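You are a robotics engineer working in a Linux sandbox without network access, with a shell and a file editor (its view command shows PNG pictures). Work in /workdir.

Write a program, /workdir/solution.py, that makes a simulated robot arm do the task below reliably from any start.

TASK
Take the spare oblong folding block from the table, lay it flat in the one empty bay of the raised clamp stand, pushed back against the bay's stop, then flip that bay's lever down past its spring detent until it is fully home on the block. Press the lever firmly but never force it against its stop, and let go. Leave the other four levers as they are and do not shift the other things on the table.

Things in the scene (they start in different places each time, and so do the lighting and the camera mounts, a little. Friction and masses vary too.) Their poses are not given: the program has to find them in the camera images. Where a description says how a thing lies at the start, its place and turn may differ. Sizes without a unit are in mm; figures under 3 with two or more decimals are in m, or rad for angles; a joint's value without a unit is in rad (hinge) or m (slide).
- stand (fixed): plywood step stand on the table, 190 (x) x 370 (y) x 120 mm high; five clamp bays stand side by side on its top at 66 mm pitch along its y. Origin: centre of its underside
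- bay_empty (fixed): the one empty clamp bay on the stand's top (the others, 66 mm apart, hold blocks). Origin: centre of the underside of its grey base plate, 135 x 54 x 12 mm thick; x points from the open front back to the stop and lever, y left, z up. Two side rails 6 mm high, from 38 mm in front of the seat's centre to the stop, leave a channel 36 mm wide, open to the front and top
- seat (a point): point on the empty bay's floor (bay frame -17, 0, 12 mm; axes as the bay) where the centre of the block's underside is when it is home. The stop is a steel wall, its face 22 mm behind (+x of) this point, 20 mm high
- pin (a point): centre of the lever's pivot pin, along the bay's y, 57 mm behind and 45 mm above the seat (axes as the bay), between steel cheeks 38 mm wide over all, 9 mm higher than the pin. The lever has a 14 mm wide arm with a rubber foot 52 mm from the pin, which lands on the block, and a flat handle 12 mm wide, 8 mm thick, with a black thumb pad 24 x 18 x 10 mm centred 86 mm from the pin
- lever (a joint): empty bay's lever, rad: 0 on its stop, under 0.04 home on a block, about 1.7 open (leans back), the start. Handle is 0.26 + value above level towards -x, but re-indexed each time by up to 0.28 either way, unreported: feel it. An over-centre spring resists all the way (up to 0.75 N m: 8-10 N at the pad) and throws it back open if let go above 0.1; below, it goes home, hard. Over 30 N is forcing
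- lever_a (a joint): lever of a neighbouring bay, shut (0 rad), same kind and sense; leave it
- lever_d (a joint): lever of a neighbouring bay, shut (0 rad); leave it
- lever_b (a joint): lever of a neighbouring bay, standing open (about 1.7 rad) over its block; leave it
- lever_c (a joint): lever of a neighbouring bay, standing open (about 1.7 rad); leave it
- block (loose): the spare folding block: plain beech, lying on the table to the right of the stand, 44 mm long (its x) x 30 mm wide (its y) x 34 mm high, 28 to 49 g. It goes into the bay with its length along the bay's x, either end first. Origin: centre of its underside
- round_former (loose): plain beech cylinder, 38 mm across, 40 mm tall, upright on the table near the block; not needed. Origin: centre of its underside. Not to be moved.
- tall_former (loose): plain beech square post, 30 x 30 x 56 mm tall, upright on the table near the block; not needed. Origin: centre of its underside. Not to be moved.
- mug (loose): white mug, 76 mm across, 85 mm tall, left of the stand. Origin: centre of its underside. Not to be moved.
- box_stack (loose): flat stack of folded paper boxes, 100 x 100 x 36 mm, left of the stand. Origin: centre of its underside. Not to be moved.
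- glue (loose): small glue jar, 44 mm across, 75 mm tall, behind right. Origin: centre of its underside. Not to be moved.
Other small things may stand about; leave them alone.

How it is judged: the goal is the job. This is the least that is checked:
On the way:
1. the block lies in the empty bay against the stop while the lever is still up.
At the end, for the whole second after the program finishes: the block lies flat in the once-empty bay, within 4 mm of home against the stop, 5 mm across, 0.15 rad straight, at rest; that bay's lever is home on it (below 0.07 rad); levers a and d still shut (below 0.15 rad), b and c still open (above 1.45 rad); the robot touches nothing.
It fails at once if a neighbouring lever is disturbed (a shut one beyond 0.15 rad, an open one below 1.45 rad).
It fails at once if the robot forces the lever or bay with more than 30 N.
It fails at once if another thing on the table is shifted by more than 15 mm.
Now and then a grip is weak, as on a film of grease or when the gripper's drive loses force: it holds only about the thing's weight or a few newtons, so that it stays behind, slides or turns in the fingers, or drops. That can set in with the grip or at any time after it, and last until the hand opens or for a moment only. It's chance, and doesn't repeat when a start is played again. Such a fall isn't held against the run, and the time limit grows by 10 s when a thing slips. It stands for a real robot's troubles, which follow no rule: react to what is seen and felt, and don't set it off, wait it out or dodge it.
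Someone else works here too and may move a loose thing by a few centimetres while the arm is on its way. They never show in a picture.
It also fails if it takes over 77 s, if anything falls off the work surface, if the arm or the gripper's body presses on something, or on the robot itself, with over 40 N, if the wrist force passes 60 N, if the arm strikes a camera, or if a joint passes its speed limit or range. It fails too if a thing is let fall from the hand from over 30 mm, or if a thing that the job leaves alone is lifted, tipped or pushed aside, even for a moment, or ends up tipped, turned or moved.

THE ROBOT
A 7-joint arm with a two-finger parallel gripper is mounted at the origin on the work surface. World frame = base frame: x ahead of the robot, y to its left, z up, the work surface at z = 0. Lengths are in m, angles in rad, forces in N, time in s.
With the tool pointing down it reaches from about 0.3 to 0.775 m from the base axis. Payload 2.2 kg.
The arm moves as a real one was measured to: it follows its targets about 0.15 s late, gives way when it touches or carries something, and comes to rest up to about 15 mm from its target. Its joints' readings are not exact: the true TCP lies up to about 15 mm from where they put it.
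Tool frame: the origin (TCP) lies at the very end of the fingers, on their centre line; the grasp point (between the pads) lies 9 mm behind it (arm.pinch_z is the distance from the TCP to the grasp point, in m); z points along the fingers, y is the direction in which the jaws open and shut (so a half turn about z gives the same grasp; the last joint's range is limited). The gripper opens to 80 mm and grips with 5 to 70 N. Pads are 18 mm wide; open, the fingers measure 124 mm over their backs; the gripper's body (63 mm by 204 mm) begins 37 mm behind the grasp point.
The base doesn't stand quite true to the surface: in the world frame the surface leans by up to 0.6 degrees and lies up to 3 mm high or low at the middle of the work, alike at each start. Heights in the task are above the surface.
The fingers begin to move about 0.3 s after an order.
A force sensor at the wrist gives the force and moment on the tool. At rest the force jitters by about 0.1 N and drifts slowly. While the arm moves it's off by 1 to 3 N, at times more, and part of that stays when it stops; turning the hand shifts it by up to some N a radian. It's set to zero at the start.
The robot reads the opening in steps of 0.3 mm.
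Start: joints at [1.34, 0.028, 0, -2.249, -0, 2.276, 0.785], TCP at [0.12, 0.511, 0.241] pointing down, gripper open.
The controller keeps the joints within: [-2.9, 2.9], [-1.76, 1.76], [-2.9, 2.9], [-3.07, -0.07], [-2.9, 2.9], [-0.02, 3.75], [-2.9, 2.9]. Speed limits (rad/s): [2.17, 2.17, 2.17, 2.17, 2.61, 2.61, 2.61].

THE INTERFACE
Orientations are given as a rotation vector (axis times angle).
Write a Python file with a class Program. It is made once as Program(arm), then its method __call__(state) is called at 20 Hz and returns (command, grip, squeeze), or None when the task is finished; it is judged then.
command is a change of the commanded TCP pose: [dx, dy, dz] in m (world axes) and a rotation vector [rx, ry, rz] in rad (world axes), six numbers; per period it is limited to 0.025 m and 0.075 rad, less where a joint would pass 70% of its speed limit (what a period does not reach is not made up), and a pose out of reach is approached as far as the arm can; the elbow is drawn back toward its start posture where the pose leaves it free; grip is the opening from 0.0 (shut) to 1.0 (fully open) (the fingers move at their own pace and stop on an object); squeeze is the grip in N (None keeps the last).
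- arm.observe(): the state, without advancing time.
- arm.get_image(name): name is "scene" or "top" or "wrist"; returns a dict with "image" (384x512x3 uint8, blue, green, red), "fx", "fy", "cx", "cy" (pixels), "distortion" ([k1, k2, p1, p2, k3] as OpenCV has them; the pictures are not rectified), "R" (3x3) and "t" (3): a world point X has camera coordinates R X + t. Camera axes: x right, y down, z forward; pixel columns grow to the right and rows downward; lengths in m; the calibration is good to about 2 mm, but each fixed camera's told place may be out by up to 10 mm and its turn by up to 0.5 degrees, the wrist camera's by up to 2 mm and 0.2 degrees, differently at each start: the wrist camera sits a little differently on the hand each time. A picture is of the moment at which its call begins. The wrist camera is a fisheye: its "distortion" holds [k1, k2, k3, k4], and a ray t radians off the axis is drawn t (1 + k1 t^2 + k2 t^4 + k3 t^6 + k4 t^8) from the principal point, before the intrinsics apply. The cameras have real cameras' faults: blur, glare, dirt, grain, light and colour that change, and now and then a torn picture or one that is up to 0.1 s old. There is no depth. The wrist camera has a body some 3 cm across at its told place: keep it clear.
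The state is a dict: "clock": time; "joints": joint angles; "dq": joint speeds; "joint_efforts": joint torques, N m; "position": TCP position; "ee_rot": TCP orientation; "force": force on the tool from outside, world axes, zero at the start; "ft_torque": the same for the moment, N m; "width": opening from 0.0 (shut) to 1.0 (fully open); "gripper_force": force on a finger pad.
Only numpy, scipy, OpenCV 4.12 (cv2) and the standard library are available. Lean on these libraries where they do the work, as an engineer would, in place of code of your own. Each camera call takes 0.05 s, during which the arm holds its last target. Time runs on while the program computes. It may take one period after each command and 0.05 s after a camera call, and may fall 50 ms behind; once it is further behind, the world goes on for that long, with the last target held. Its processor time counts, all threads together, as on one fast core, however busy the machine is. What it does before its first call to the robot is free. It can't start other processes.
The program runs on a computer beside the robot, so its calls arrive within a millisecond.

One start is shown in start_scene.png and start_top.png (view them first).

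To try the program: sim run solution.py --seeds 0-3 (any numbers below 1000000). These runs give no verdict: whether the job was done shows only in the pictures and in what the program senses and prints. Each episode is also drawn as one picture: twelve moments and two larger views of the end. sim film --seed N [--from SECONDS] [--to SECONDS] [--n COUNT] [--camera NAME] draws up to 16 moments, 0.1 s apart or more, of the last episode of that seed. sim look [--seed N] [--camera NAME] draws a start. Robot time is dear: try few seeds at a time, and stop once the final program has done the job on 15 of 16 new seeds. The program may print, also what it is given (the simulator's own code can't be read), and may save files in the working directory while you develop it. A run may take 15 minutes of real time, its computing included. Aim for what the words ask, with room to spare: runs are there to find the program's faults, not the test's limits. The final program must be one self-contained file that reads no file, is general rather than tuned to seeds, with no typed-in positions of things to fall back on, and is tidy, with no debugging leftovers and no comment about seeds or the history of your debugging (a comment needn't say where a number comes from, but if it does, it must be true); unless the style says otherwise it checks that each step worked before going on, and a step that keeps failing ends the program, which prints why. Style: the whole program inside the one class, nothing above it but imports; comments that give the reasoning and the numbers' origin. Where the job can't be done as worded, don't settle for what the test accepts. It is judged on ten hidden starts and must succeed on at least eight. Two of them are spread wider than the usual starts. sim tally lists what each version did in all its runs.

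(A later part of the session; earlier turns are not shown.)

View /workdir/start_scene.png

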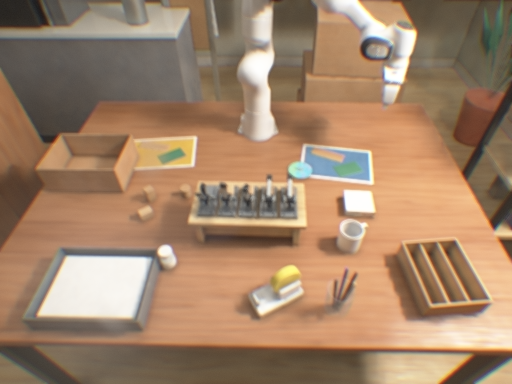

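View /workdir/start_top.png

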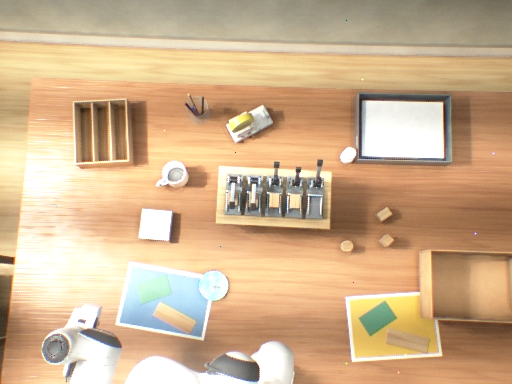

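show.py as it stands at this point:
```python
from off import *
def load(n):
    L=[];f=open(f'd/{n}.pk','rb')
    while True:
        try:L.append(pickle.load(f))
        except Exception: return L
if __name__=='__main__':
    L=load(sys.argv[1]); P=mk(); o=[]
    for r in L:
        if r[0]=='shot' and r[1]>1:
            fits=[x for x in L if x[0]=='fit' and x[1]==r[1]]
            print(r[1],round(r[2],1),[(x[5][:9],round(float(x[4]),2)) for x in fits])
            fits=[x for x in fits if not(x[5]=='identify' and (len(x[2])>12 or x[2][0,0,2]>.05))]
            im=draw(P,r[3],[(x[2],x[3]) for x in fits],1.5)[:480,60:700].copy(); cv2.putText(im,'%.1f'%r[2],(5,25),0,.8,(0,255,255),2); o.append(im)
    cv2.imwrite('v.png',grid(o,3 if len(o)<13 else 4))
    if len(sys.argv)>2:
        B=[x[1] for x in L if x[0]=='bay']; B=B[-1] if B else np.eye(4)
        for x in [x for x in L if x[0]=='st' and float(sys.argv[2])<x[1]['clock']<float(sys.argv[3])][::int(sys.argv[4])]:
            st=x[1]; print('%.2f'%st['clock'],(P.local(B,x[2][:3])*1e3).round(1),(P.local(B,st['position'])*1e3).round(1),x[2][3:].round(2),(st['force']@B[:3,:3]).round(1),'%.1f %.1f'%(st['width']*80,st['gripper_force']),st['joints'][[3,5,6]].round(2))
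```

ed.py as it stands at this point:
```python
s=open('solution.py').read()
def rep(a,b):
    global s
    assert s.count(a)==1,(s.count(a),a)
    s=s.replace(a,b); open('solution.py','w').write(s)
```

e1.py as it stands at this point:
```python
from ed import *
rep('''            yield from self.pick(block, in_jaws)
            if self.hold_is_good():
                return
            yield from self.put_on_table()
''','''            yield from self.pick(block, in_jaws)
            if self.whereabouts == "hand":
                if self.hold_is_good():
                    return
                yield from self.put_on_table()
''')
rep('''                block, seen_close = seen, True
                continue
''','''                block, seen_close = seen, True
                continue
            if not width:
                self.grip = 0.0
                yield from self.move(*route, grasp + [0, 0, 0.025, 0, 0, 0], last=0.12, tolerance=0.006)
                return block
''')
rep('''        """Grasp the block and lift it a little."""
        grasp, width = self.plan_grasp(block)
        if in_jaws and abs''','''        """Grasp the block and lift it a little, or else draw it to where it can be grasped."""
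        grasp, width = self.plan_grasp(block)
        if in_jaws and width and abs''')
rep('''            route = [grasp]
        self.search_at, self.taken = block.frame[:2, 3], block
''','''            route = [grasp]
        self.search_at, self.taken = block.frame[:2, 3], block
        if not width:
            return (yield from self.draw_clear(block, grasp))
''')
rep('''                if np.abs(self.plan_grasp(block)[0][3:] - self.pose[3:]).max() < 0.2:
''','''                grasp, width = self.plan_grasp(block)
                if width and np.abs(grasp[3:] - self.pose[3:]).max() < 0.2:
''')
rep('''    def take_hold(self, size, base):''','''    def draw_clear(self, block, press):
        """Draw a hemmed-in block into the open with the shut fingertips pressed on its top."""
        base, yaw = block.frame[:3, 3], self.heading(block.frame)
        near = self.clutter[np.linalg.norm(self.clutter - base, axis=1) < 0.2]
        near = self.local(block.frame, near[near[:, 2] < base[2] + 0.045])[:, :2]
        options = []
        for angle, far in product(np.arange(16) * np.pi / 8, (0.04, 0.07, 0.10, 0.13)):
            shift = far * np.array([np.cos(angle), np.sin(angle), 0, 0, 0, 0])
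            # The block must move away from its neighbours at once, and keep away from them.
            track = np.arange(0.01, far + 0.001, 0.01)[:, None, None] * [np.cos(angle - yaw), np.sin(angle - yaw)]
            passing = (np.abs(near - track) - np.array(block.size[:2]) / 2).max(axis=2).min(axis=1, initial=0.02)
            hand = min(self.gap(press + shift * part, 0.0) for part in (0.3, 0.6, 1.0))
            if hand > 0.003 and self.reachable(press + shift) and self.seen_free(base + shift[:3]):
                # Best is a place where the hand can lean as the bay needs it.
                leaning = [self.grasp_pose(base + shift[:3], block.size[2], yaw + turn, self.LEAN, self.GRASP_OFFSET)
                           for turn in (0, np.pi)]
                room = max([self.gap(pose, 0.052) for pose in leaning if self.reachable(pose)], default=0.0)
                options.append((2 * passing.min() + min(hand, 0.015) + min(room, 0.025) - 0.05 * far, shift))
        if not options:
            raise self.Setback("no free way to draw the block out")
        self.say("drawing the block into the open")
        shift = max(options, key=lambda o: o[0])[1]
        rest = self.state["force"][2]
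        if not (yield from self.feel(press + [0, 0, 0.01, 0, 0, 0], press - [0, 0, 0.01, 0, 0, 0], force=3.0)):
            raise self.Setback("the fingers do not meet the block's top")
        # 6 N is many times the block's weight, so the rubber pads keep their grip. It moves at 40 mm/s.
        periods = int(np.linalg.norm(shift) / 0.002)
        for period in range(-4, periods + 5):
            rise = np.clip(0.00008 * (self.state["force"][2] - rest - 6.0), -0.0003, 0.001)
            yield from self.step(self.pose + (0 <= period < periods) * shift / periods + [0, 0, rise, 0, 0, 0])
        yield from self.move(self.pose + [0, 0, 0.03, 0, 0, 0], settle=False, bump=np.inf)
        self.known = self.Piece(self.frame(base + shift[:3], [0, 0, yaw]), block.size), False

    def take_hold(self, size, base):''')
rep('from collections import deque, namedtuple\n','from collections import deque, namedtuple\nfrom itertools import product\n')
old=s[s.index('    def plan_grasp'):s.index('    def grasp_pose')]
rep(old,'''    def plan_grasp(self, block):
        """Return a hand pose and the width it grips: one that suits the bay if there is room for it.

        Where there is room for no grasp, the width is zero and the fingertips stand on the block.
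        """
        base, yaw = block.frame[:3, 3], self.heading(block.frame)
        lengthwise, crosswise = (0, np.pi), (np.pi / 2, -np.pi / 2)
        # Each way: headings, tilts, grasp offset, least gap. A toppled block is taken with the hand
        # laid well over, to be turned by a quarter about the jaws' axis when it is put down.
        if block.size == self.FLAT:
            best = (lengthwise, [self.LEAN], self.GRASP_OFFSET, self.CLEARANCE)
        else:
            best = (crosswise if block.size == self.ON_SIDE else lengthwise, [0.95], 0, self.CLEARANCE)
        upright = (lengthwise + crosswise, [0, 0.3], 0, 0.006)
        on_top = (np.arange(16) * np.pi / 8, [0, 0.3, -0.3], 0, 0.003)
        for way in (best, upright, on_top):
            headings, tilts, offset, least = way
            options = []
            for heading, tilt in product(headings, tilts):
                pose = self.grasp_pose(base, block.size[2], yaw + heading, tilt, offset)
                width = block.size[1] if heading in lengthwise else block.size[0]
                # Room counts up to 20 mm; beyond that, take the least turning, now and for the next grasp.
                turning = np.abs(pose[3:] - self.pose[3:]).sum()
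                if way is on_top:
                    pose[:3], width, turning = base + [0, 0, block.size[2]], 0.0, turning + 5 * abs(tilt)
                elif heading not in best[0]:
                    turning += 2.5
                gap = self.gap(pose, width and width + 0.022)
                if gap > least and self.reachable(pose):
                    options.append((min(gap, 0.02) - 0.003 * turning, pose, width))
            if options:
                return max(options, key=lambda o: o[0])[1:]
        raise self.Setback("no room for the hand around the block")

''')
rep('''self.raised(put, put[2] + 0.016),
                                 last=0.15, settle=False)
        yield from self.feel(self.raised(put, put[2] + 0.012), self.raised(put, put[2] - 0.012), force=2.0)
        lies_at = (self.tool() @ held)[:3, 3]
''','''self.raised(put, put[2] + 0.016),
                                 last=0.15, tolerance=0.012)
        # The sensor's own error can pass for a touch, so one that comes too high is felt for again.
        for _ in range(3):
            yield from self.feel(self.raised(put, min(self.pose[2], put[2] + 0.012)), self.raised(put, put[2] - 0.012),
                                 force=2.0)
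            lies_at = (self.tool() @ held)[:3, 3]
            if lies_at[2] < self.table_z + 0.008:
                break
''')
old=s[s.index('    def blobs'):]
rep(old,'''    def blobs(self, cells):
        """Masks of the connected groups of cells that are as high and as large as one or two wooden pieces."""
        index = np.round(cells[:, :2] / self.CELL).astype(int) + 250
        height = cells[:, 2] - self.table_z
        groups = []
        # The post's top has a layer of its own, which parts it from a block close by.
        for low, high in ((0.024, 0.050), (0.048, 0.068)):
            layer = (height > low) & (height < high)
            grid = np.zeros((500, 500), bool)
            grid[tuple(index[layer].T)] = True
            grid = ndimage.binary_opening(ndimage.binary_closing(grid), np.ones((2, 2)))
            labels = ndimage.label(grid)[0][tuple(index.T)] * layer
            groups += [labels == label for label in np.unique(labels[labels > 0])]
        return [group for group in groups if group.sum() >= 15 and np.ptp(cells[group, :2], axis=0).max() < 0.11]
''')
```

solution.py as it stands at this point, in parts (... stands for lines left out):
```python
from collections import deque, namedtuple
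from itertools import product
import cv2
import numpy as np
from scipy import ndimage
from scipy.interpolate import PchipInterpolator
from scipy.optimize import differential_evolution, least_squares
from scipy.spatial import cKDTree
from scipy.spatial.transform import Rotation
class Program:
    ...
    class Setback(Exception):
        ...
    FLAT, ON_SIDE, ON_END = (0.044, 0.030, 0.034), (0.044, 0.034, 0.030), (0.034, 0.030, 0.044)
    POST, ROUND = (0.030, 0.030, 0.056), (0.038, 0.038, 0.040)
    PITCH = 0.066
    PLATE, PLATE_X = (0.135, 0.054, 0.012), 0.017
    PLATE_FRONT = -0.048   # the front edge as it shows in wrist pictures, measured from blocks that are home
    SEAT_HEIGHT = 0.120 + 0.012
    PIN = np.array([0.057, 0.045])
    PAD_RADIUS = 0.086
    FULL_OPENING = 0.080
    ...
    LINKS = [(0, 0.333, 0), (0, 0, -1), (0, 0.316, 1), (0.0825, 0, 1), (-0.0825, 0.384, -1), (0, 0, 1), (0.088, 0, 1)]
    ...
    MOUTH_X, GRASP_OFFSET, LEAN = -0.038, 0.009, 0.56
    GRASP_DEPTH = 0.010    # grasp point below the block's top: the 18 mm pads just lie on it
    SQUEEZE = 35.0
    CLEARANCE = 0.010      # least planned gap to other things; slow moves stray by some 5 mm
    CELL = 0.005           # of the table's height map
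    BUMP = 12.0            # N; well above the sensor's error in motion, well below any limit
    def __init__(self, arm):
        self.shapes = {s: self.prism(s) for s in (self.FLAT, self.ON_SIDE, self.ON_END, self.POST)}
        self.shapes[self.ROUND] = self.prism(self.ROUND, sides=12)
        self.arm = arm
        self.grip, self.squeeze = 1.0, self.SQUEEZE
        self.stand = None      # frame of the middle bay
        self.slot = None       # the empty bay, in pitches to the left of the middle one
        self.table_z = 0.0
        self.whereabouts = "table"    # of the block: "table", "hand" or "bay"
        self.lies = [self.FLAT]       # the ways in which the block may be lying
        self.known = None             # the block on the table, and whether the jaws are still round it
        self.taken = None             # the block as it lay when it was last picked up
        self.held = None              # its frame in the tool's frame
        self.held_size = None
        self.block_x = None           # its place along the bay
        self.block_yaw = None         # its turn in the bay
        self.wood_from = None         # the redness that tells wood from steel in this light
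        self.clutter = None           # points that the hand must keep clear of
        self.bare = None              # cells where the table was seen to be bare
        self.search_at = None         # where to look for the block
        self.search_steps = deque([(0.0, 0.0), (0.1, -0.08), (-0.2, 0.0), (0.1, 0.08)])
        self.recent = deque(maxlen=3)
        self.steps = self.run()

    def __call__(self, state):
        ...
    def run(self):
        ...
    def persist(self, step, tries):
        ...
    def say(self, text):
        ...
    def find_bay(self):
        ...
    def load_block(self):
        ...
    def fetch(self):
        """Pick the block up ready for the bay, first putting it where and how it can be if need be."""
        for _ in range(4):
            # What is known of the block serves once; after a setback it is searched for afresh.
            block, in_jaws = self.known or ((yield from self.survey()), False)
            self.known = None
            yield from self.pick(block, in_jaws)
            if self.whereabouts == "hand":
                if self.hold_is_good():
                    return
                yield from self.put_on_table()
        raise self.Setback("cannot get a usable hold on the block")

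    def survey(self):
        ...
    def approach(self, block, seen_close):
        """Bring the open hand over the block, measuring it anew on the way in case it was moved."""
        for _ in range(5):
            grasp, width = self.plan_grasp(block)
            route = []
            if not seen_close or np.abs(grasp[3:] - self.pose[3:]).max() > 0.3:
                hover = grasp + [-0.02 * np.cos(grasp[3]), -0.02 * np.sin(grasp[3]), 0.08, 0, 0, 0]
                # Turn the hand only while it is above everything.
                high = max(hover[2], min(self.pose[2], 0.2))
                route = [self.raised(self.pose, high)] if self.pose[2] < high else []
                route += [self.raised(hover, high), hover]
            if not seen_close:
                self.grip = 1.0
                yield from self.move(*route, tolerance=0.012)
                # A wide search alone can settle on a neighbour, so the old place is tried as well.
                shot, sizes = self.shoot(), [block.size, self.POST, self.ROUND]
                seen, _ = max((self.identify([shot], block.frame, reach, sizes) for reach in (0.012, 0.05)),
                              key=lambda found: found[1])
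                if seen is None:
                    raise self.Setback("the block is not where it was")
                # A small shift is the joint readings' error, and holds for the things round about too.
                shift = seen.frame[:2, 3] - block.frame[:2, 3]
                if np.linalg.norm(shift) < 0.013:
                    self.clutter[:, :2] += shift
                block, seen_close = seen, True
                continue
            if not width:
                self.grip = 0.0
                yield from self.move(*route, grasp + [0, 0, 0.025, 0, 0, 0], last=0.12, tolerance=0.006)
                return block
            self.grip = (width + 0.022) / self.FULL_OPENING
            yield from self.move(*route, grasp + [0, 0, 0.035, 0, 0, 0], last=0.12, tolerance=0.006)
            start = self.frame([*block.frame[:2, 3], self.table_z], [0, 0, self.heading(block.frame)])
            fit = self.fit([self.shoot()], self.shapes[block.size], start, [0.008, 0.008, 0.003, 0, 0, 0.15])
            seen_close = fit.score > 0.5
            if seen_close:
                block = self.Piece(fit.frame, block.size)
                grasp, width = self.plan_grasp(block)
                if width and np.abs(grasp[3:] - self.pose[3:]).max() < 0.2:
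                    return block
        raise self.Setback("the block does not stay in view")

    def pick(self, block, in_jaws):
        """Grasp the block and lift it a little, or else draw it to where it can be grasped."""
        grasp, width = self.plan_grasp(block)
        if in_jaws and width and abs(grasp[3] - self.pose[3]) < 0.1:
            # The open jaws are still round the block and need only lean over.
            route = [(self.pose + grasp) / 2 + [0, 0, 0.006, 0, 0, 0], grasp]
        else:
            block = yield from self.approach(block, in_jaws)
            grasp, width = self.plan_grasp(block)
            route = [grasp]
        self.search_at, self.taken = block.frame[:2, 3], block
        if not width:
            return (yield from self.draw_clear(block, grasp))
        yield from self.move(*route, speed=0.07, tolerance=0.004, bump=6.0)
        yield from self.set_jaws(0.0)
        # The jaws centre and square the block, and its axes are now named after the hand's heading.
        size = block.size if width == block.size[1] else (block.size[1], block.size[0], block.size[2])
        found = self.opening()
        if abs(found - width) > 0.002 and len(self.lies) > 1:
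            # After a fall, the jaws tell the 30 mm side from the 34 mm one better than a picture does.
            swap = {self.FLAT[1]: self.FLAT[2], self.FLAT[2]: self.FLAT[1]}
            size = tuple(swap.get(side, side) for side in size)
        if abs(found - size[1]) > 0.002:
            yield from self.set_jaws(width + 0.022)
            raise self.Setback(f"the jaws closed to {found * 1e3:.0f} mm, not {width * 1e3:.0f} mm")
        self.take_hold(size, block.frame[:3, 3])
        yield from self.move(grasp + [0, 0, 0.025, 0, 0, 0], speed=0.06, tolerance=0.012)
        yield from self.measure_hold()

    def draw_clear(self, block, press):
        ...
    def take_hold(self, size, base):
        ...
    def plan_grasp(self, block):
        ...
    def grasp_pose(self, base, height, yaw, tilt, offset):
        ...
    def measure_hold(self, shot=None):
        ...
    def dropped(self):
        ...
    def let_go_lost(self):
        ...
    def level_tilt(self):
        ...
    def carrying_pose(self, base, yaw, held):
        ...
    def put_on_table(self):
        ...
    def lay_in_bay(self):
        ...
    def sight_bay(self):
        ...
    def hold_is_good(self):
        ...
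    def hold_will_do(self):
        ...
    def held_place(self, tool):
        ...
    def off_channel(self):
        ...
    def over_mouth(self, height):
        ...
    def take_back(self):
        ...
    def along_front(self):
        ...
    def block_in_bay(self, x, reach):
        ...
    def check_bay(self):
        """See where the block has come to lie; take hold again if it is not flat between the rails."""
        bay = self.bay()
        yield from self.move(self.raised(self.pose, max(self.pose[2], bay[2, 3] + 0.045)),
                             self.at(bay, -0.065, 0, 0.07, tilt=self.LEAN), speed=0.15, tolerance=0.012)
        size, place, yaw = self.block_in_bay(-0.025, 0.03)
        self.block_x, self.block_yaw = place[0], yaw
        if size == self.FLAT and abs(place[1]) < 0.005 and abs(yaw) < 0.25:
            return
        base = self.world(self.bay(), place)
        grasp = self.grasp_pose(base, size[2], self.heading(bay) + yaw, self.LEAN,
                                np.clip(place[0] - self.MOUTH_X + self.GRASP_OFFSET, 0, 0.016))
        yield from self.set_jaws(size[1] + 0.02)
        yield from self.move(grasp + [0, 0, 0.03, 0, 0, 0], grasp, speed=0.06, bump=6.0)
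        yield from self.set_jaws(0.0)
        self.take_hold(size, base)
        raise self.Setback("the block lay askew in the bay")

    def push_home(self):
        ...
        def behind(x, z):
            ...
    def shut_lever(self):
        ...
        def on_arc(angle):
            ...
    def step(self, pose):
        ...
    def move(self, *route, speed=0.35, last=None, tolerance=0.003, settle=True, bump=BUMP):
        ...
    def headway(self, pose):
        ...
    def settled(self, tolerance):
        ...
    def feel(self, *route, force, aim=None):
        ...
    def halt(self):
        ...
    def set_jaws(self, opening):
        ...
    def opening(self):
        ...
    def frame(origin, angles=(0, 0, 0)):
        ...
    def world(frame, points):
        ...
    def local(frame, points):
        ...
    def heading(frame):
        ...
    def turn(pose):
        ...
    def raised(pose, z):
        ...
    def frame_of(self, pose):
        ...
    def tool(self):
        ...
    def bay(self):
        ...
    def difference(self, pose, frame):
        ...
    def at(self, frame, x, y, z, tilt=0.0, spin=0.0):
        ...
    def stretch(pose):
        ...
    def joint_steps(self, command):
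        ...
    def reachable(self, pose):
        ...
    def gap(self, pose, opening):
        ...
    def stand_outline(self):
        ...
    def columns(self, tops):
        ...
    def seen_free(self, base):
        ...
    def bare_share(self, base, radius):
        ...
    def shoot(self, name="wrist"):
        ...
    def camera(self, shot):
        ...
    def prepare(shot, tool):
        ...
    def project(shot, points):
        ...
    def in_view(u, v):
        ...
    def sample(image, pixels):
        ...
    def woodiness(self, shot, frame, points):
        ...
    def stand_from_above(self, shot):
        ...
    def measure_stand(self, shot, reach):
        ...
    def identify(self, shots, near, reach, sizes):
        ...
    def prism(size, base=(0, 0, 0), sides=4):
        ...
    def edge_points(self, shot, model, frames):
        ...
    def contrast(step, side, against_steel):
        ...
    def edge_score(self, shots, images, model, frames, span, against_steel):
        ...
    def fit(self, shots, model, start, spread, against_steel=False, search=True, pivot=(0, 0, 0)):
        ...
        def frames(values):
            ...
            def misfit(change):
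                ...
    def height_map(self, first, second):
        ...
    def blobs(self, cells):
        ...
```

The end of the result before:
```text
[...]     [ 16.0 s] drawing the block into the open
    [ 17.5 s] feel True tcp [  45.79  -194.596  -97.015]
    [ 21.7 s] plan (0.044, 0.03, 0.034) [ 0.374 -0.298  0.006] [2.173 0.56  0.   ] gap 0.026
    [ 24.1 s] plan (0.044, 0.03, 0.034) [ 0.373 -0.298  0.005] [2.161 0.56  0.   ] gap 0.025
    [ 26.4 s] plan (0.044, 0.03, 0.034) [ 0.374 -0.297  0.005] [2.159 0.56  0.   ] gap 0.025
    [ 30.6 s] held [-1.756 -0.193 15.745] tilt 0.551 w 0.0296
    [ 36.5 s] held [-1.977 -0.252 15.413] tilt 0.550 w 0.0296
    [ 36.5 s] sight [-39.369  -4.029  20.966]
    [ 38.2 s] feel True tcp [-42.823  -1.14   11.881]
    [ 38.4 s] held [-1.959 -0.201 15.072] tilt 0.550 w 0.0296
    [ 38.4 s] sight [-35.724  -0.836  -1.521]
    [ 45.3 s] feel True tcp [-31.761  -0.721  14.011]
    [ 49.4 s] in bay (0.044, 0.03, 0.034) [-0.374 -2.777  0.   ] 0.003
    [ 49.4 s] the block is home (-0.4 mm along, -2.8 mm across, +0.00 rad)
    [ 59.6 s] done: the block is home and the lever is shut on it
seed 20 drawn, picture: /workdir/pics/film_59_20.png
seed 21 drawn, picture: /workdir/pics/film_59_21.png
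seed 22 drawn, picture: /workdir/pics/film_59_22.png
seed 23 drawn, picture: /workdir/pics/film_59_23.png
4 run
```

```bash
cd /workdir && python show.py L440_-85 15 21 3; python -c "
import cv2,numpy as np
a=cv2.imread('v.png'); cv2.imwrite('v.png',(255*(a/255.)**.6).astype(np.uint8))"; python show.py L440_-85 >/dev/null; python -c "
import cv2,numpy as np
a=cv2.imread('v.png'); cv2.imwrite('v.png',(255*(a/255.)**.65).astype(np.uint8))"
```

View /workdir/v.png

```text
2 3.7 [('measure_s', 0.61)]
3 7.3 [('identify', 0.33), ('identify', 0.31), ('identify', 0.7), ('identify', 0.63), ('identify', 0.54), ('identify', 0.67)]
4 9.2 []
5 13.0 [('identify', 0.4), ('identify', 0.45), ('identify', 0.36), ('identify', 0.66), ('identify', 0.37), ('identify', 0.41)]
6 24.1 [('identify', 0.19), ('identify', 0.2), ('identify', 0.17), ('identify', 0.28), ('identify', 0.31), ('identify', 0.31)]
7 27.9 [('identify', 0.77), ('identify', 0.63), ('identify', 0.6), ('identify', 0.7)]
8 29.8 []
9 33.8 [('identify', 0.67), ('identify', 0.58), ('identify', 0.48), ('identify', 0.67), ('identify', 0.58), ('identify', 0.48)]
10 35.8 [('approach', 0.58)]
11 41.8 [('approach', 0.57)]
12 46.0 [('measure_h', 0.67), ('measure_h', 0.64), ('measure_h', 0.56)]
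13 58.4 [('approach', 0.6)]
14 65.8 [('identify', 0.76)]
15 67.8 []
16 70.8 [('identify', 0.7), ('identify', 0.71), ('identify', 0.59), ('identify', 0.69), ('identify', 0.71), ('identify', 0.59)]
17 74.7 [('identify', 0.54), ('identify', 0.7), ('identify', 0.76), ('identify', 0.65)]
18 76.6 []
15.03 [ 504.7 -351.9   65.1] [ 506.1 -352.8   65. ] [-0.88 -0.3   0.  ] [ 0.7 -0.8 -0.2] 0.3 0.0 [-1.65  2.07  0.99]
15.18 [ 504.7 -351.9   63.1] [ 506.  -352.5   65. ] [-0.88 -0.3   0.  ] [ 0.4 -0.8 -0. ] 0.3 0.0 [-1.65  2.07  0.99]
15.41 [ 504.7 -351.9   58. ] [ 506.2 -352.1   65. ] [-0.88 -0.3   0.  ] [ 0.7 -0.4  0.3] 0.3 0.0 [-1.65  2.07  0.99]
15.56 [ 504.7 -351.9   54.1] [ 505.3 -351.4   62.2] [-0.88 -0.3   0.  ] [ 0.5 -0.  -0.3] 0.3 0.0 [-1.65  2.07  0.99]
15.71 [ 504.7 -351.9   51.1] [ 503.4 -350.1   57.1] [-0.88 -0.3   0.  ] [ 0.6 -0.8 -0.6] 0.3 0.0 [-1.65  2.07  0.99]
15.86 [ 504.7 -351.9   48.8] [ 502.  -349.2   53.4] [-0.88 -0.3   0.  ] [ 0.4 -0.3 -0.2] 0.3 0.0 [-1.65  2.07  0.99]
16.01 [ 504.7 -351.9   46.5] [ 502.8 -349.8   51.2] [-0.88 -0.3   0.  ] [ 0.4 -0.6 -0.3] 0.3 0.0 [-1.65  2.08  0.99]
16.16 [ 504.7 -351.9   44.3] [ 504.4 -351.    48.6] [-0.88 -0.3   0.  ] [ 0.6 -0.3 -0.5] 0.3 0.0 [-1.65  2.09  0.99]
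16.31 [ 504.7 -351.9   42. ] [ 505.5 -351.9   45.5] [-0.88 -0.3   0.  ] [ 0.3 -0.5  0.1] 0.3 0.0 [-1.65  2.11  0.99]
16.46 [ 504.7 -351.9   39.8] [ 505.9 -352.2   42.4] [-0.88 -0.3   0.  ] [ 0.2 -0.6  0.8] 0.3 0.6 [-1.65  2.12  0.99]
16.61 [ 505.9 -352.2   41.6] [ 506.  -352.2   42. ] [-0.88 -0.3   0.  ] [-0.  -0.5  3.2] 0.3 1.6 [-1.65  2.12  0.99]
16.76 [ 506.7 -354.1   40.9] [ 506.  -352.2   42. ] [-0.88 -0.3   0.  ] [-0.4 -0.6  3.2] 0.3 1.6 [-1.65  2.12  0.99]
16.91 [ 509.  -359.6   40.3] [ 506.1 -352.3   42. ] [-0.88 -0.3   0.  ] [-0.4 -0.5  3.3] 0.3 1.6 [-1.65  2.12  0.99]
17.06 [ 511.3 -365.2   39.4] [ 506.7 -353.7   42.6] [-0.88 -0.3   0.  ] [0.3 0.1 1.2] 0.3 0.4 [-1.65  2.12  0.99]
17.21 [ 513.6 -370.7   38.7] [ 509.5 -358.9   42.9] [-0.88 -0.3   0.  ] [0.8 0.7 3.5] 0.3 1.5 [-1.63  2.12  0.99]
17.36 [ 515.9 -376.3   38.8] [ 514.5 -366.3   43.7] [-0.88 -0.3   0.  ] [1.2 1.  7.1] 0.3 2.8 [-1.61  2.12  0.99]
17.51 [ 518.2 -381.8   39.1] [ 519.7 -373.    44.1] [-0.88 -0.3   0.  ] [2.5 0.7 7.5] 0.3 3.0 [-1.58  2.12  0.99]
17.66 [ 520.5 -387.4   39.3] [ 522.7 -380.1   42.9] [-0.88 -0.3   0.  ] [ 2.7 -0.3  6.3] 0.3 2.4 [-1.54  2.1   0.99]
17.81 [ 522.8 -392.9   38.4] [ 520.2 -386.6   35.7] [-0.88 -0.3   0.  ] [ 0.5 -0.7 -0.2] 0.3 0.0 [-1.51  2.08  0.98]
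17.96 [ 525.1 -398.4   37.5] [ 520.3 -392.2   29.8] [-0.88 -0.3   0.  ] [ 0.6 -0.6 -0.4] 0.3 0.0 [-1.47  2.06  0.98]
18.11 [ 527.4 -404.    36.6] [ 524.1 -397.3   31.7] [-0.88 -0.3   0.  ] [ 0.4 -0.7  0. ] 0.3 0.0 [-1.43  2.03  0.98]
18.26 [ 529.7 -409.5   35.7] [ 527.1 -402.4   34.6] [-0.88 -0.3   0.  ] [ 0.6 -0.3  0.3] 0.3 0.0 [-1.39  2.01  0.97]
18.41 [ 532.  -415.1   34.8] [ 528.9 -407.8   34.8] [-0.88 -0.3   0.  ] [ 0.4 -0.6 -0.4] 0.3 0.0 [-1.36  1.99  0.97]
18.56 [ 534.3 -420.6   33.9] [ 530.9 -413.3   33.8] [-0.88 -0.3   0.  ] [ 0.4  0.  -0.1] 0.3 0.0 [-1.32  1.97  0.97]
18.71 [ 536.5 -426.2   33. ] [ 533.2 -418.7   33. ] [-0.88 -0.3   0.  ] [ 0.5 -0.5 -0.1] 0.3 0.0 [-1.29  1.96  0.96]
18.86 [ 538.8 -431.7   32.1] [ 535.7 -424.1   32.6] [-0.88 -0.3   0.  ] [ 0.5 -0.4 -0.2] 0.3 0.0 [-1.25  1.94  0.96]
19.01 [ 541.1 -437.2   31.2] [ 538.  -429.6   32. ] [-0.88 -0.3   0.  ] [ 0.8 -0.6 -0.1] 0.3 0.0 [-1.21  1.92  0.96]
19.16 [ 543.4 -442.8   30.3] [ 540.3 -435.2   31.3] [-0.88 -0.3   0.  ] [ 0.8 -0.7 -0.2] 0.3 0.0 [-1.16  1.9   0.96]
19.31 [ 544.2 -444.6   29.4] [ 542.6 -440.7   30.4] [-0.88 -0.3   0.  ] [ 0.7 -0.7 -0.4] 0.3 0.0 [-1.12  1.88  0.95]
19.46 [ 544.2 -444.6   28.5] [ 544.6 -445.    29. ] [-0.88 -0.3   0.  ] [ 0.4 -0.6  0.1] 0.3 0.0 [-1.07  1.86  0.95]
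19.61 [ 544.2 -444.6   33.1] [ 545.4 -446.    26.7] [-0.88 -0.3   0.  ] [ 0.6 -0.6 -0.4] 0.3 0.0 [-1.06  1.86  0.95]
19.76 [ 544.2 -444.6   46.7] [ 546.1 -446.7   27.7] [-0.88 -0.3   0.  ] [ 0.4 -0.6 -0.8] 0.3 0.0 [-1.06  1.85  0.95]
19.91 [ 544.2 -444.6   56.9] [ 548.  -448.4   35. ] [-0.88 -0.3   0.  ] [ 0.7 -0.6 -0.6] 0.3 0.0 [-1.04  1.84  0.95]
20.06 [ 544.2 -444.6   58.9] [ 549.3 -449.4   49.9] [-0.88 -0.3   0.  ] [ 0.3 -0.6  0.6] 0.3 0.0 [-1.04  1.82  0.95]
20.21 [ 544.2 -444.6   65.2] [ 549.6 -449.6   58.9] [-0.88 -0.3   0.  ] [ 0.7 -0.5  0.3] 0.3 0.0 [-1.04  1.81  0.95]
20.36 [ 544.2 -444.6   80.1] [ 548.8 -448.9   59.7] [-0.88 -0.3   0.  ] [ 0.6 -0.7 -0.7] 0.3 0.0 [-1.05  1.81  0.95]
20.51 [ 544.2 -444.6   98.7] [ 548.7 -448.7   68.9] [-0.88 -0.3   0.  ] [ 0.7 -0.4 -1.4] 11.1 0.0 [-1.05  1.8   0.95]
20.66 [ 544.1 -444.7  102.6] [ 549.1 -449.    90.8] [-0.88 -0.29  0.  ] [ 0.7 -1.3 -0.8] 26.1 0.0 [-1.06  1.77  0.95]
20.81 [ 543.2 -445.4  102.6] [ 547.8 -448.   106.3] [-0.8  -0.26  0.  ] [ 0.7 -0.5  0.8] 40.7 0.0 [-1.08  1.75  0.95]
20.96 [ 541.5 -446.6  102.6] [ 542.3 -446.1  104.1] [-0.68 -0.19  0.  ] [ 0.1 -1.  -0.2] 55.7 0.0 [-1.11  1.77  0.92]
```

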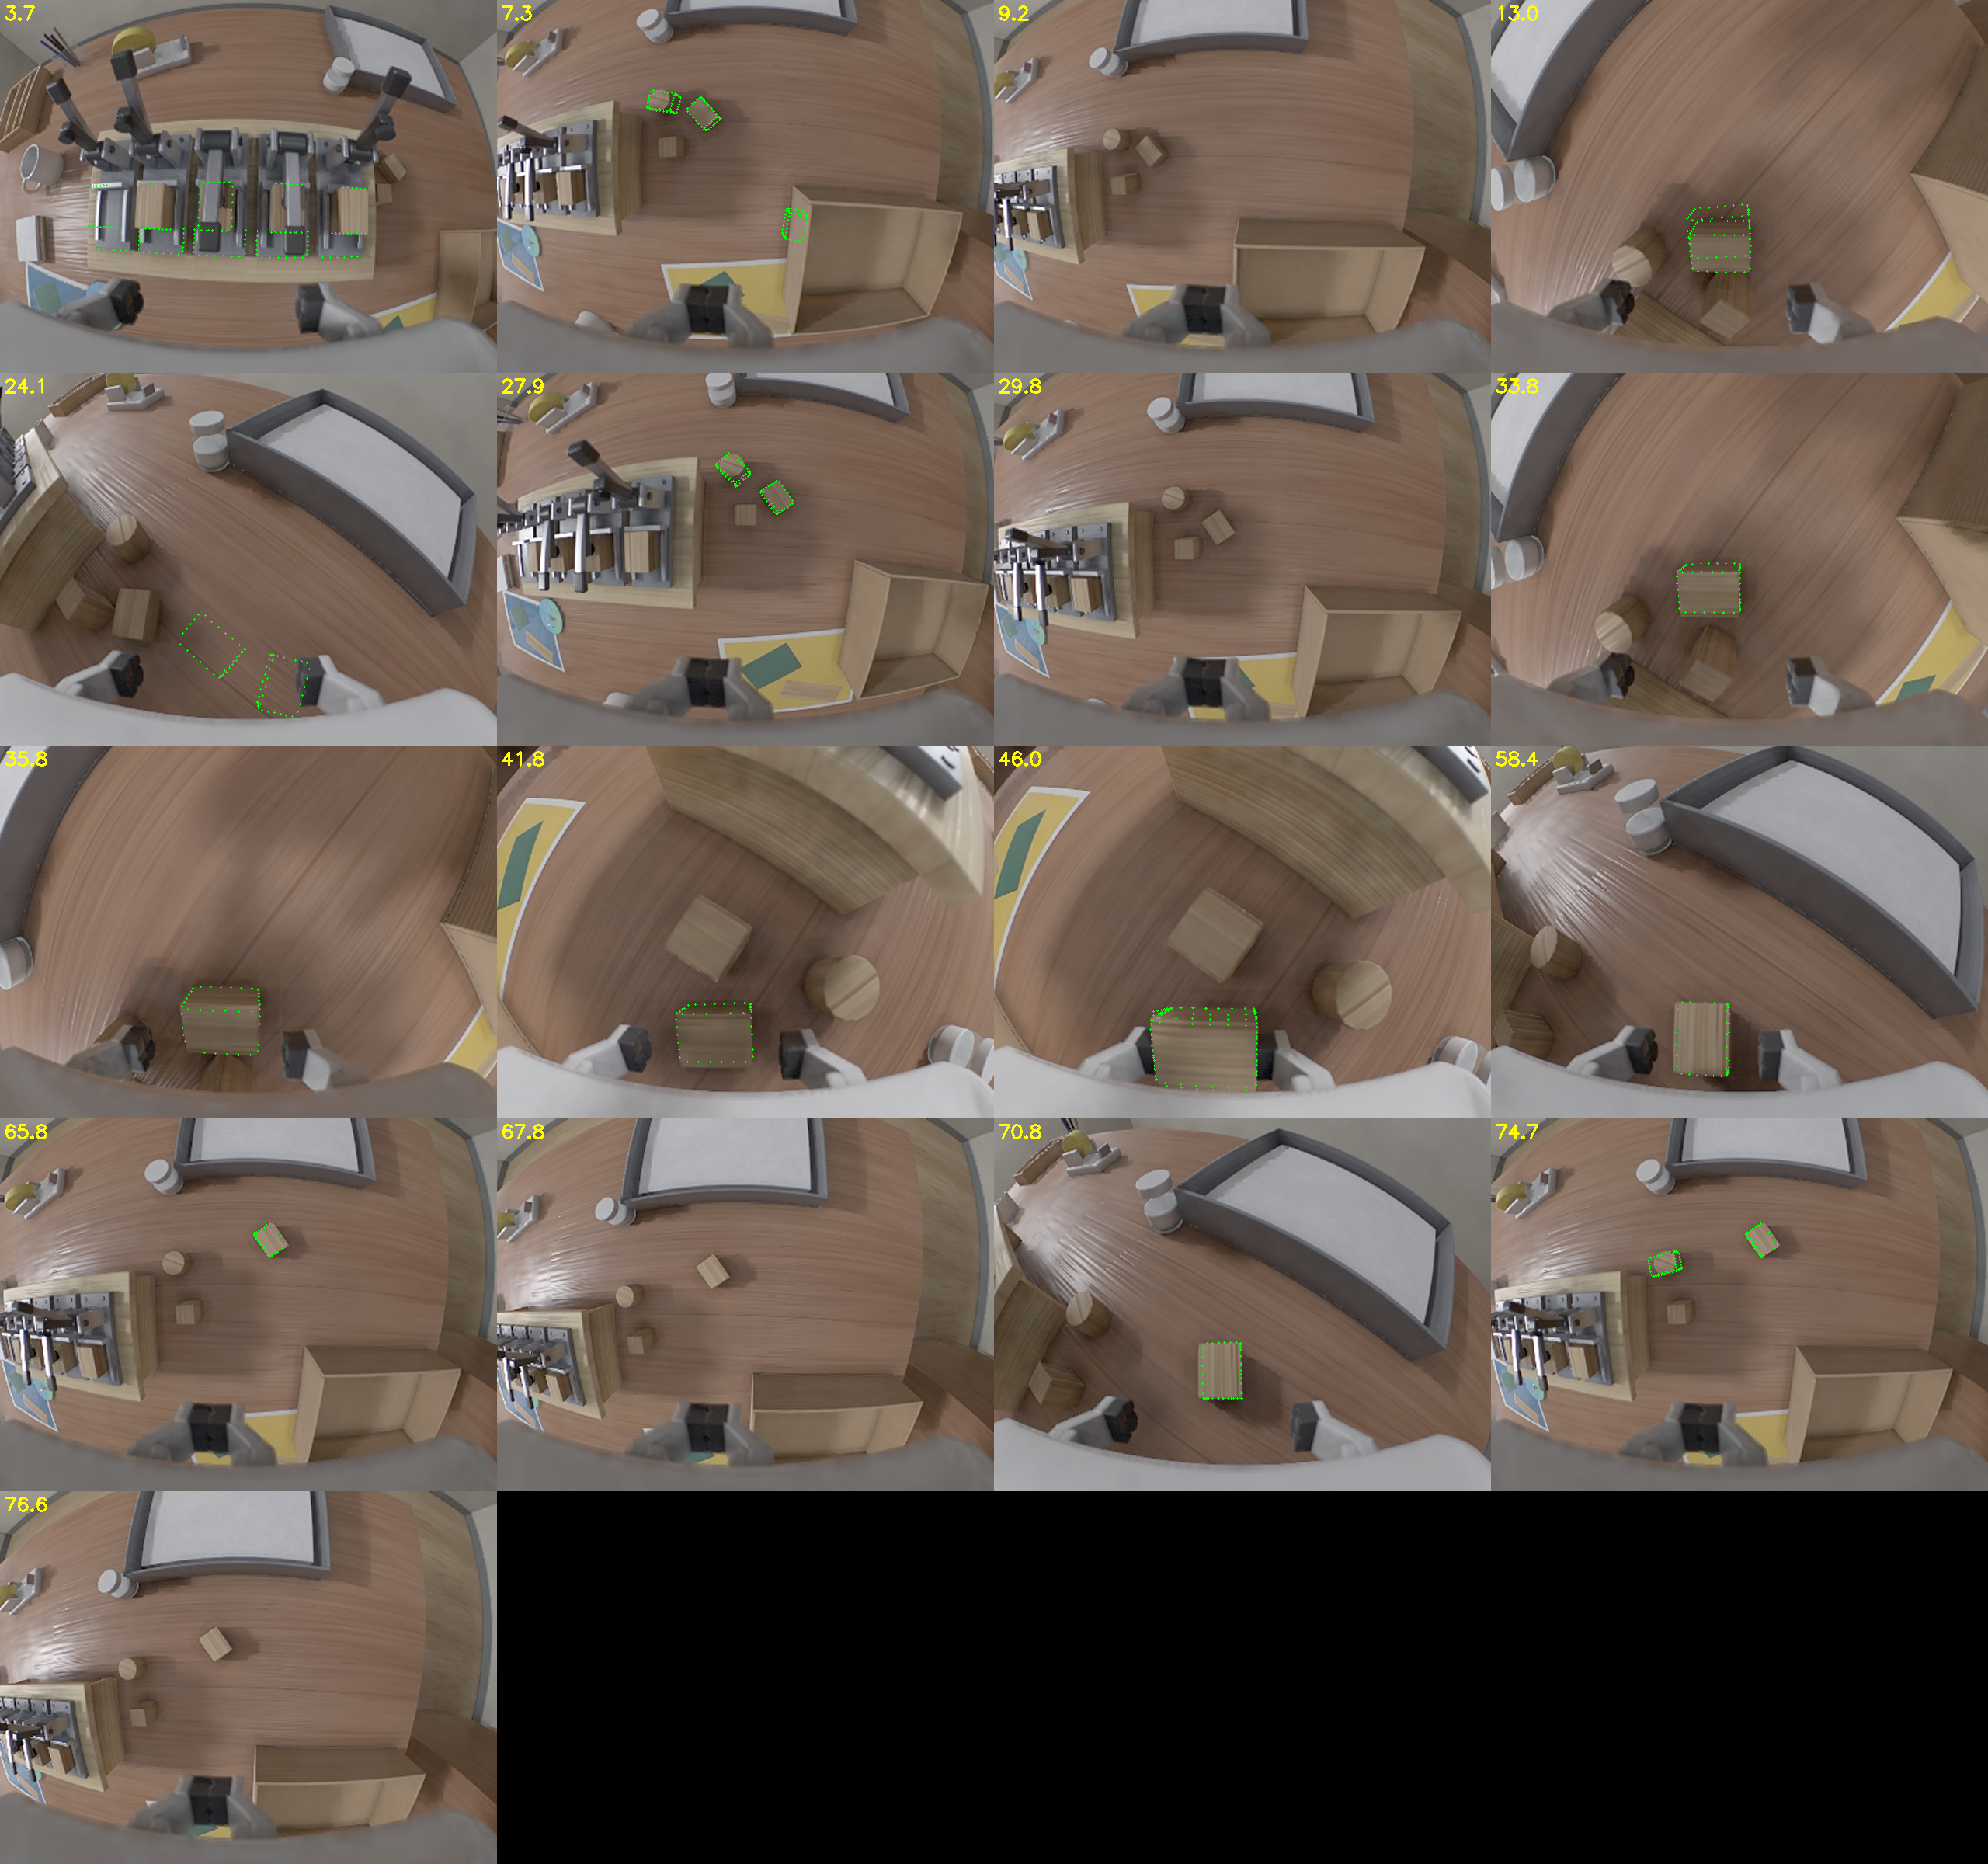

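```bash
cd /workdir && python show.py L491_14 17 21 5 | tail -17; cat > e1.py <<'EOF'
from ed import *
old=s[s.index('    def pick('):s.index('        yield from self.set_jaws(0.0)\n        # The jaws centre')]
rep(old,'''    def pick(self, block):
        """Grasp the block under the hand and lift it a little, or else draw it to where it can be grasped."""
        grasp, width = self.plan_grasp(block)
        self.search_at, self.taken = block.frame[:2, 3], block
        if not width:
            return (yield from self.draw_clear(block, grasp))
        yield from self.move(grasp, speed=0.07, tolerance=0.004, bump=6.0)
''')
rep('''            block, in_jaws = self.known or ((yield from self.survey()), False)
            self.known = None
            yield from self.pick(block, in_jaws)
''','''            block, seen_close = self.known or ((yield from self.survey()), False)
            self.known = None
            block = yield from self.approach(block, seen_close)
            yield from self.pick(block)
''')
rep("and whether the jaws are still round it","and whether its place is known closely")
rep("np.abs(grasp[3:] - self.pose[3:]).max() > 0.3:","abs(grasp[3] - self.pose[3]) > 0.3:")
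rep('''        if abs(found - width) > 0.002 and len(self.lies) > 1:
            # After a fall, the jaws''','''        if abs(found - width) > 0.002:
            # If it has toppled, the jaws''')
rep('''        on_top = (np.arange(16) * np.pi / 8, [0, 0.3, -0.3], 0, 0.003)
        for way in (best, upright, on_top):
            headings, tilts, offset, least = way
''','''        any_way = np.arange(16) * np.pi / 8
        for headings, tilts, offset, least in (best, upright, (any_way, [0], 0, 0.003), (any_way, [0.3, -0.3], 0, 0.003)):
''')
rep('''                if way is on_top:
                    pose[:3], width, turning = base + [0, 0, block.size[2]], 0.0, turning + 5 * abs(tilt)
''','''                if headings is any_way:
                    # Tilted fingertips touch with their edge, 9 mm from the TCP.
                    ahead = 0.009 * np.sign(tilt)
                    pose[:3], width = base + [ahead * np.cos(pose[3]), ahead * np.sin(pose[3]), block.size[2]], 0.0
''')
rep('''                if gap > least and self.reachable(pose):
''','''                # A way that the hand has already turned to is not given up for a hair's breadth.
                if gap > least * (0.7 if turning % 2.5 < 0.2 else 1) and self.reachable(pose):
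''')
rep('''                turning = np.abs(pose[3:] - self.pose[3:]).sum()
''','''                turning = np.abs(pose[3:] - self.pose[3:]).sum()
                # A way that the hand has already turned to is not given up for a hair's breadth.
                needed = least * (0.7 if turning < 0.2 else 1)
''')
rep('''                # A way that the hand has already turned to is not given up for a hair's breadth.
                if gap > least * (0.7 if turning % 2.5 < 0.2 else 1) and self.reachable(pose):
''','''                if gap > needed and self.reachable(pose):
''')
old=s[s.index('    def draw_clear('):s.index('    def take_hold')]
rep(old,'''    def draw_clear(self, block, press):
        """Draw a hemmed-in block into the open with the shut fingertips pressed on its top."""
        press, shift = self.plan_draw(block, press)
        self.say("drawing the block into the open")
        rest = self.state["force"][2]
        if not (yield from self.feel(press + [0, 0, 0.01, 0, 0, 0], press - [0, 0, 0.01, 0, 0, 0], force=3.0)):
            raise self.Setback("the fingers do not meet the block's top")
        # Press with 6 N, which is clear of the sensor's error, and draw at 40 mm/s.
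        periods, top = int(np.linalg.norm(shift) / 0.002), self.pose[2]
        for period in range(-4, periods + 5):
            if self.state["position"][2] < top - 0.008:
                self.lies = [self.FLAT, self.ON_SIDE, self.ON_END]
                raise self.Setback("the fingers have slid off the block")
            rise = np.clip(0.00008 * (self.state["force"][2] - rest - 6.0), -0.0003, 0.001)
            yield from self.step(self.pose + (0 <= period < periods) * shift / periods + [0, 0, rise, 0, 0, 0])
        yield from self.move(self.pose + [0, 0, 0.03, 0, 0, 0], settle=False, bump=np.inf)
        self.known = self.Piece(self.frame(shift[:3]) @ block.frame, block.size), False

    def plan_draw(self, block, press):
        """Return the hand's first pose and its travel."""
        base, yaw = block.frame[:3, 3], self.heading(block.frame)
        near = self.clutter[np.linalg.norm(self.clutter - base, axis=1) < 0.2]
        near = self.local(block.frame, near[near[:, 2] < base[2] + 0.045])[:, :2]
        options = []
        for angle, far in product(np.arange(16) * np.pi / 8, (0.04, 0.07, 0.10, 0.13)):
            way = np.array([np.cos(angle), np.sin(angle), 0, 0, 0, 0])
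            goal = base + far * way[:3]
            hand = min(self.gap(press + far * way * part, 0.0) for part in (0.3, 0.6, 1.0))
            if hand < 0.003 or not self.reachable(press + far * way) or not self.seen_free(goal):
                continue
            # The block must move away from its neighbours at once, and keep away from them.
            along = np.array([np.cos(angle - yaw), np.sin(angle - yaw)])
            track = np.arange(0.01, far + 0.001, 0.01)[:, None, None] * along
            passing = (np.abs(near - track) - np.array(block.size[:2]) / 2).max(axis=2).min(initial=0.02)
            # It is less apt to tip if it goes lengthwise and is pressed behind its centre.
            behind = max((b for b in (0.003, 0.006) if self.gap(press - b * way, 0.0) > 0.002), default=0.0)
            steady = behind - 0.01 * abs(along[1])
            # Best is a place where the hand can lean as the bay needs it.
            leaning = [self.grasp_pose(goal, block.size[2], yaw + turn, self.LEAN, self.GRASP_OFFSET)
                       for turn in (0, np.pi)]
            room = max((self.gap(pose, 0.052) for pose in leaning if self.reachable(pose)), default=0.0)
            merit = 2 * passing + steady + min(hand, 0.015) + min(room, 0.025) - 0.05 * far
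            options.append((merit, press - behind * way, far * way))
        if not options:
            raise self.Setback("no free way to draw the block out")
        return max(options, key=lambda o: o[0])[1:]

''')
EOF
python e1.py; sim run dev.py --seeds 20,21
```

```text
12 59.6 []
17.04 [  45.6 -194.6  -94.4] [  46.7 -193.9  -90.7] [1.39 0.3  0.  ] [-0.2  0.1  0. ] 0.3 0.0 [-2.1   2.49 -1.44]
17.29 [  45.6 -194.6  -98.1] [  46.2 -193.9  -94.6] [1.39 0.3  0.  ] [-0.1  0.4  0.1] 0.3 0.0 [-2.1   2.5  -1.44]
17.54 [  45.9 -194.1  -97.5] [  45.9 -194.1  -96.9] [1.39 0.3  0.  ] [-0.9  0.3  2.8] 0.3 1.4 [-2.1   2.5  -1.45]
17.79 [  40.8 -197.2  -99. ] [  46.2 -194.2  -96.7] [1.39 0.3  0.  ] [-0.1  0.3  1.6] 0.3 0.7 [-2.1   2.5  -1.45]
18.04 [  32.2 -202.5  -99.8] [  44.6 -198.3  -96.9] [1.39 0.3  0.  ] [0.4 2.1 6.9] 0.3 3.4 [-2.1   2.5  -1.45]
18.29 [  23.7 -207.7  -98.5] [  40.2 -204.5  -97.1] [1.39 0.3  0.  ] [1.9 1.8 9.6] 0.3 4.9 [-2.1   2.5  -1.47]
18.54 [  15.2 -212.9  -97.1] [  28.8 -211.1  -97.2] [1.39 0.3  0.  ] [2.7 1.2 9.4] 0.3 4.7 [-2.13  2.51 -1.48]
18.79 [   6.6 -218.1  -96. ] [  16.7 -215.6  -97.2] [1.39 0.3  0.  ] [2.1 0.4 8.7] 0.3 4.2 [-2.16  2.52 -1.5 ]
19.04 [  -1.9 -223.3  -95.2] [   5.8 -219.9  -97.2] [1.39 0.3  0.  ] [1.4 0.7 7.5] 0.3 3.6 [-2.19  2.52 -1.52]
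19.29 [ -10.4 -228.6  -94.9] [  -4.1 -224.6  -97.1] [1.39 0.3  0.  ] [1.5 0.5 6.7] 0.3 3.2 [-2.21  2.53 -1.53]
19.54 [ -19.  -233.8  -95. ] [ -13.2 -229.6  -97. ] [1.39 0.3  0.  ] [1.3 0.9 5.9] 0.3 2.8 [-2.23  2.53 -1.55]
19.79 [ -27.5 -239.   -95.4] [ -21.7 -234.8  -96.9] [1.39 0.3  0.  ] [1.2 0.8 5.3] 0.3 2.5 [-2.25  2.53 -1.57]
20.04 [ -36.  -244.2  -95.9] [ -30.  -240.   -96.9] [1.39 0.3  0.  ] [0.8 0.8 4.4] 0.3 2.3 [-2.27  2.54 -1.58]
20.29 [ -44.5 -249.4  -96.5] [ -38.3 -245.2  -96.9] [1.39 0.3  0.  ] [1.  0.8 4.7] 0.3 2.3 [-2.28  2.54 -1.6 ]
20.54 [ -53.1 -254.6  -96.9] [ -46.5 -250.3  -97. ] [1.39 0.3  0.  ] [1.1 0.7 5.5] 0.3 2.4 [-2.3   2.54 -1.62]
20.79 [ -61.6 -259.9  -97.3] [ -54.7 -255.4  -97. ] [1.39 0.3  0.  ] [0.8 1.2 5.4] 0.3 2.5 [-2.31  2.54 -1.64]
seed 20: stopped at 17.29 s: the arm or the gripper's body pressed on something with over 40 N (arm wrist1 on lever_b_c3) (17.29 s, 1.54 s of it while the program computed)
  peaks (forces smoothed over 0.04 s; joint_speed as a share of its limit): {'wrist_N': 3.36, 'joint_speed': 0.43}; upsets: ['block was moved 26 mm at 10.9 s']
  printed:
    log L440_-85
    [  3.6 s] the empty bay is number 1 from the left
    [  9.2 s] plan (0.044, 0.03, 0.034) [ 0.522 -0.372  0.003] [-0.884  0.     0.   ] gap 0.008
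    [ 13.0 s] plan (0.044, 0.03, 0.034) [ 0.505 -0.352  0.006] [-1.283  0.     0.   ] gap 0.013
    [ 15.8 s] drawing the block into the open
seed 21: stopped at 87.00 s: out of time (87.0 s, 2.82 s of it while the program computed)
  peaks (forces smoothed over 0.04 s; joint_speed as a share of its limit): {'wrist_N': 10.42, 'joint_speed': 0.73}
  printed:
    log L530_140
    [  3.3 s] the empty bay is number 5 from the left
    [  7.7 s] plan (0.044, 0.03, 0.034) [ 0.439 -0.446  0.006] [0.349 0.    0.   ] gap 0.028
    [ 11.0 s] plan (0.044, 0.03, 0.034) [ 0.443 -0.443  0.004] [0.338 0.    0.   ] gap 0.026
    [ 13.2 s] plan (0.044, 0.03, 0.034) [ 0.444 -0.442  0.006] [0.314 0.    0.   ] gap 0.027
    [ 17.3 s] the block has slipped from the jaws; trying again
    [ 19.3 s] plan (0.044, 0.03, 0.034) [ 0.447 -0.453  0.006] [0.309 0.    0.   ] gap 0.027
    [ 21.5 s] plan (0.044, 0.03, 0.034) [ 0.447 -0.453  0.005] [0.301 0.    0.   ] gap 0.026
    [ 25.3 s] held [-1.701 -1.713 15.054] tilt 0.025 w 0.0296
    [ 25.3 s] putting the block down to take a better hold
    [ 29.9 s] feel True tcp [-196.722 -311.822 -119.696]
    [ 30.6 s] plan (0.044, 0.03, 0.034) [ 0.365 -0.337  0.003] [0.301 0.56  0.   ] gap 0.042
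    [ 32.7 s] plan (0.044, 0.03, 0.034) [ 0.365 -0.337  0.003] [0.313 0.56  0.   ] gap 0.041
    [ 36.6 s] held [-7.196 -1.342 18.129] tilt 0.559 w 0.0296
    [ 42.0 s] held [-6.675 -1.296 18.113] tilt 0.556 w 0.0296
    [ 42.0 s] sight [-36.513  -0.968  33.115]
    [ 43.7 s] feel True tcp [-40.475  -0.874  21.027]
    [ 43.9 s] held [-6.522 -0.932 16.749] tilt 0.556 w 0.0296
    [ 43.9 s] sight [-38.779  -0.906  -0.558]
    [ 50.6 s] feel True tcp [-35.415  -1.452  12.144]
    [ 63.5 s] the arm does not reach its pose; trying again
    [ 66.4 s] in bay (0.044, 0.03, 0.034) [ 0.045 -2.687  0.   ] -0.001
    [ 70.8 s] feel True tcp [-33.463   2.718  16.691]
    [ 83.4 s] the arm does not reach its pose; trying again
    [ 86.4 s] in bay (0.044, 0.03, 0.034) [ 0.136 -2.79   0.   ] -0.002
seed 20 drawn, picture: /workdir/pics/film_61_20.png
seed 21 drawn, picture: /workdir/pics/film_61_21.png
2 run
```

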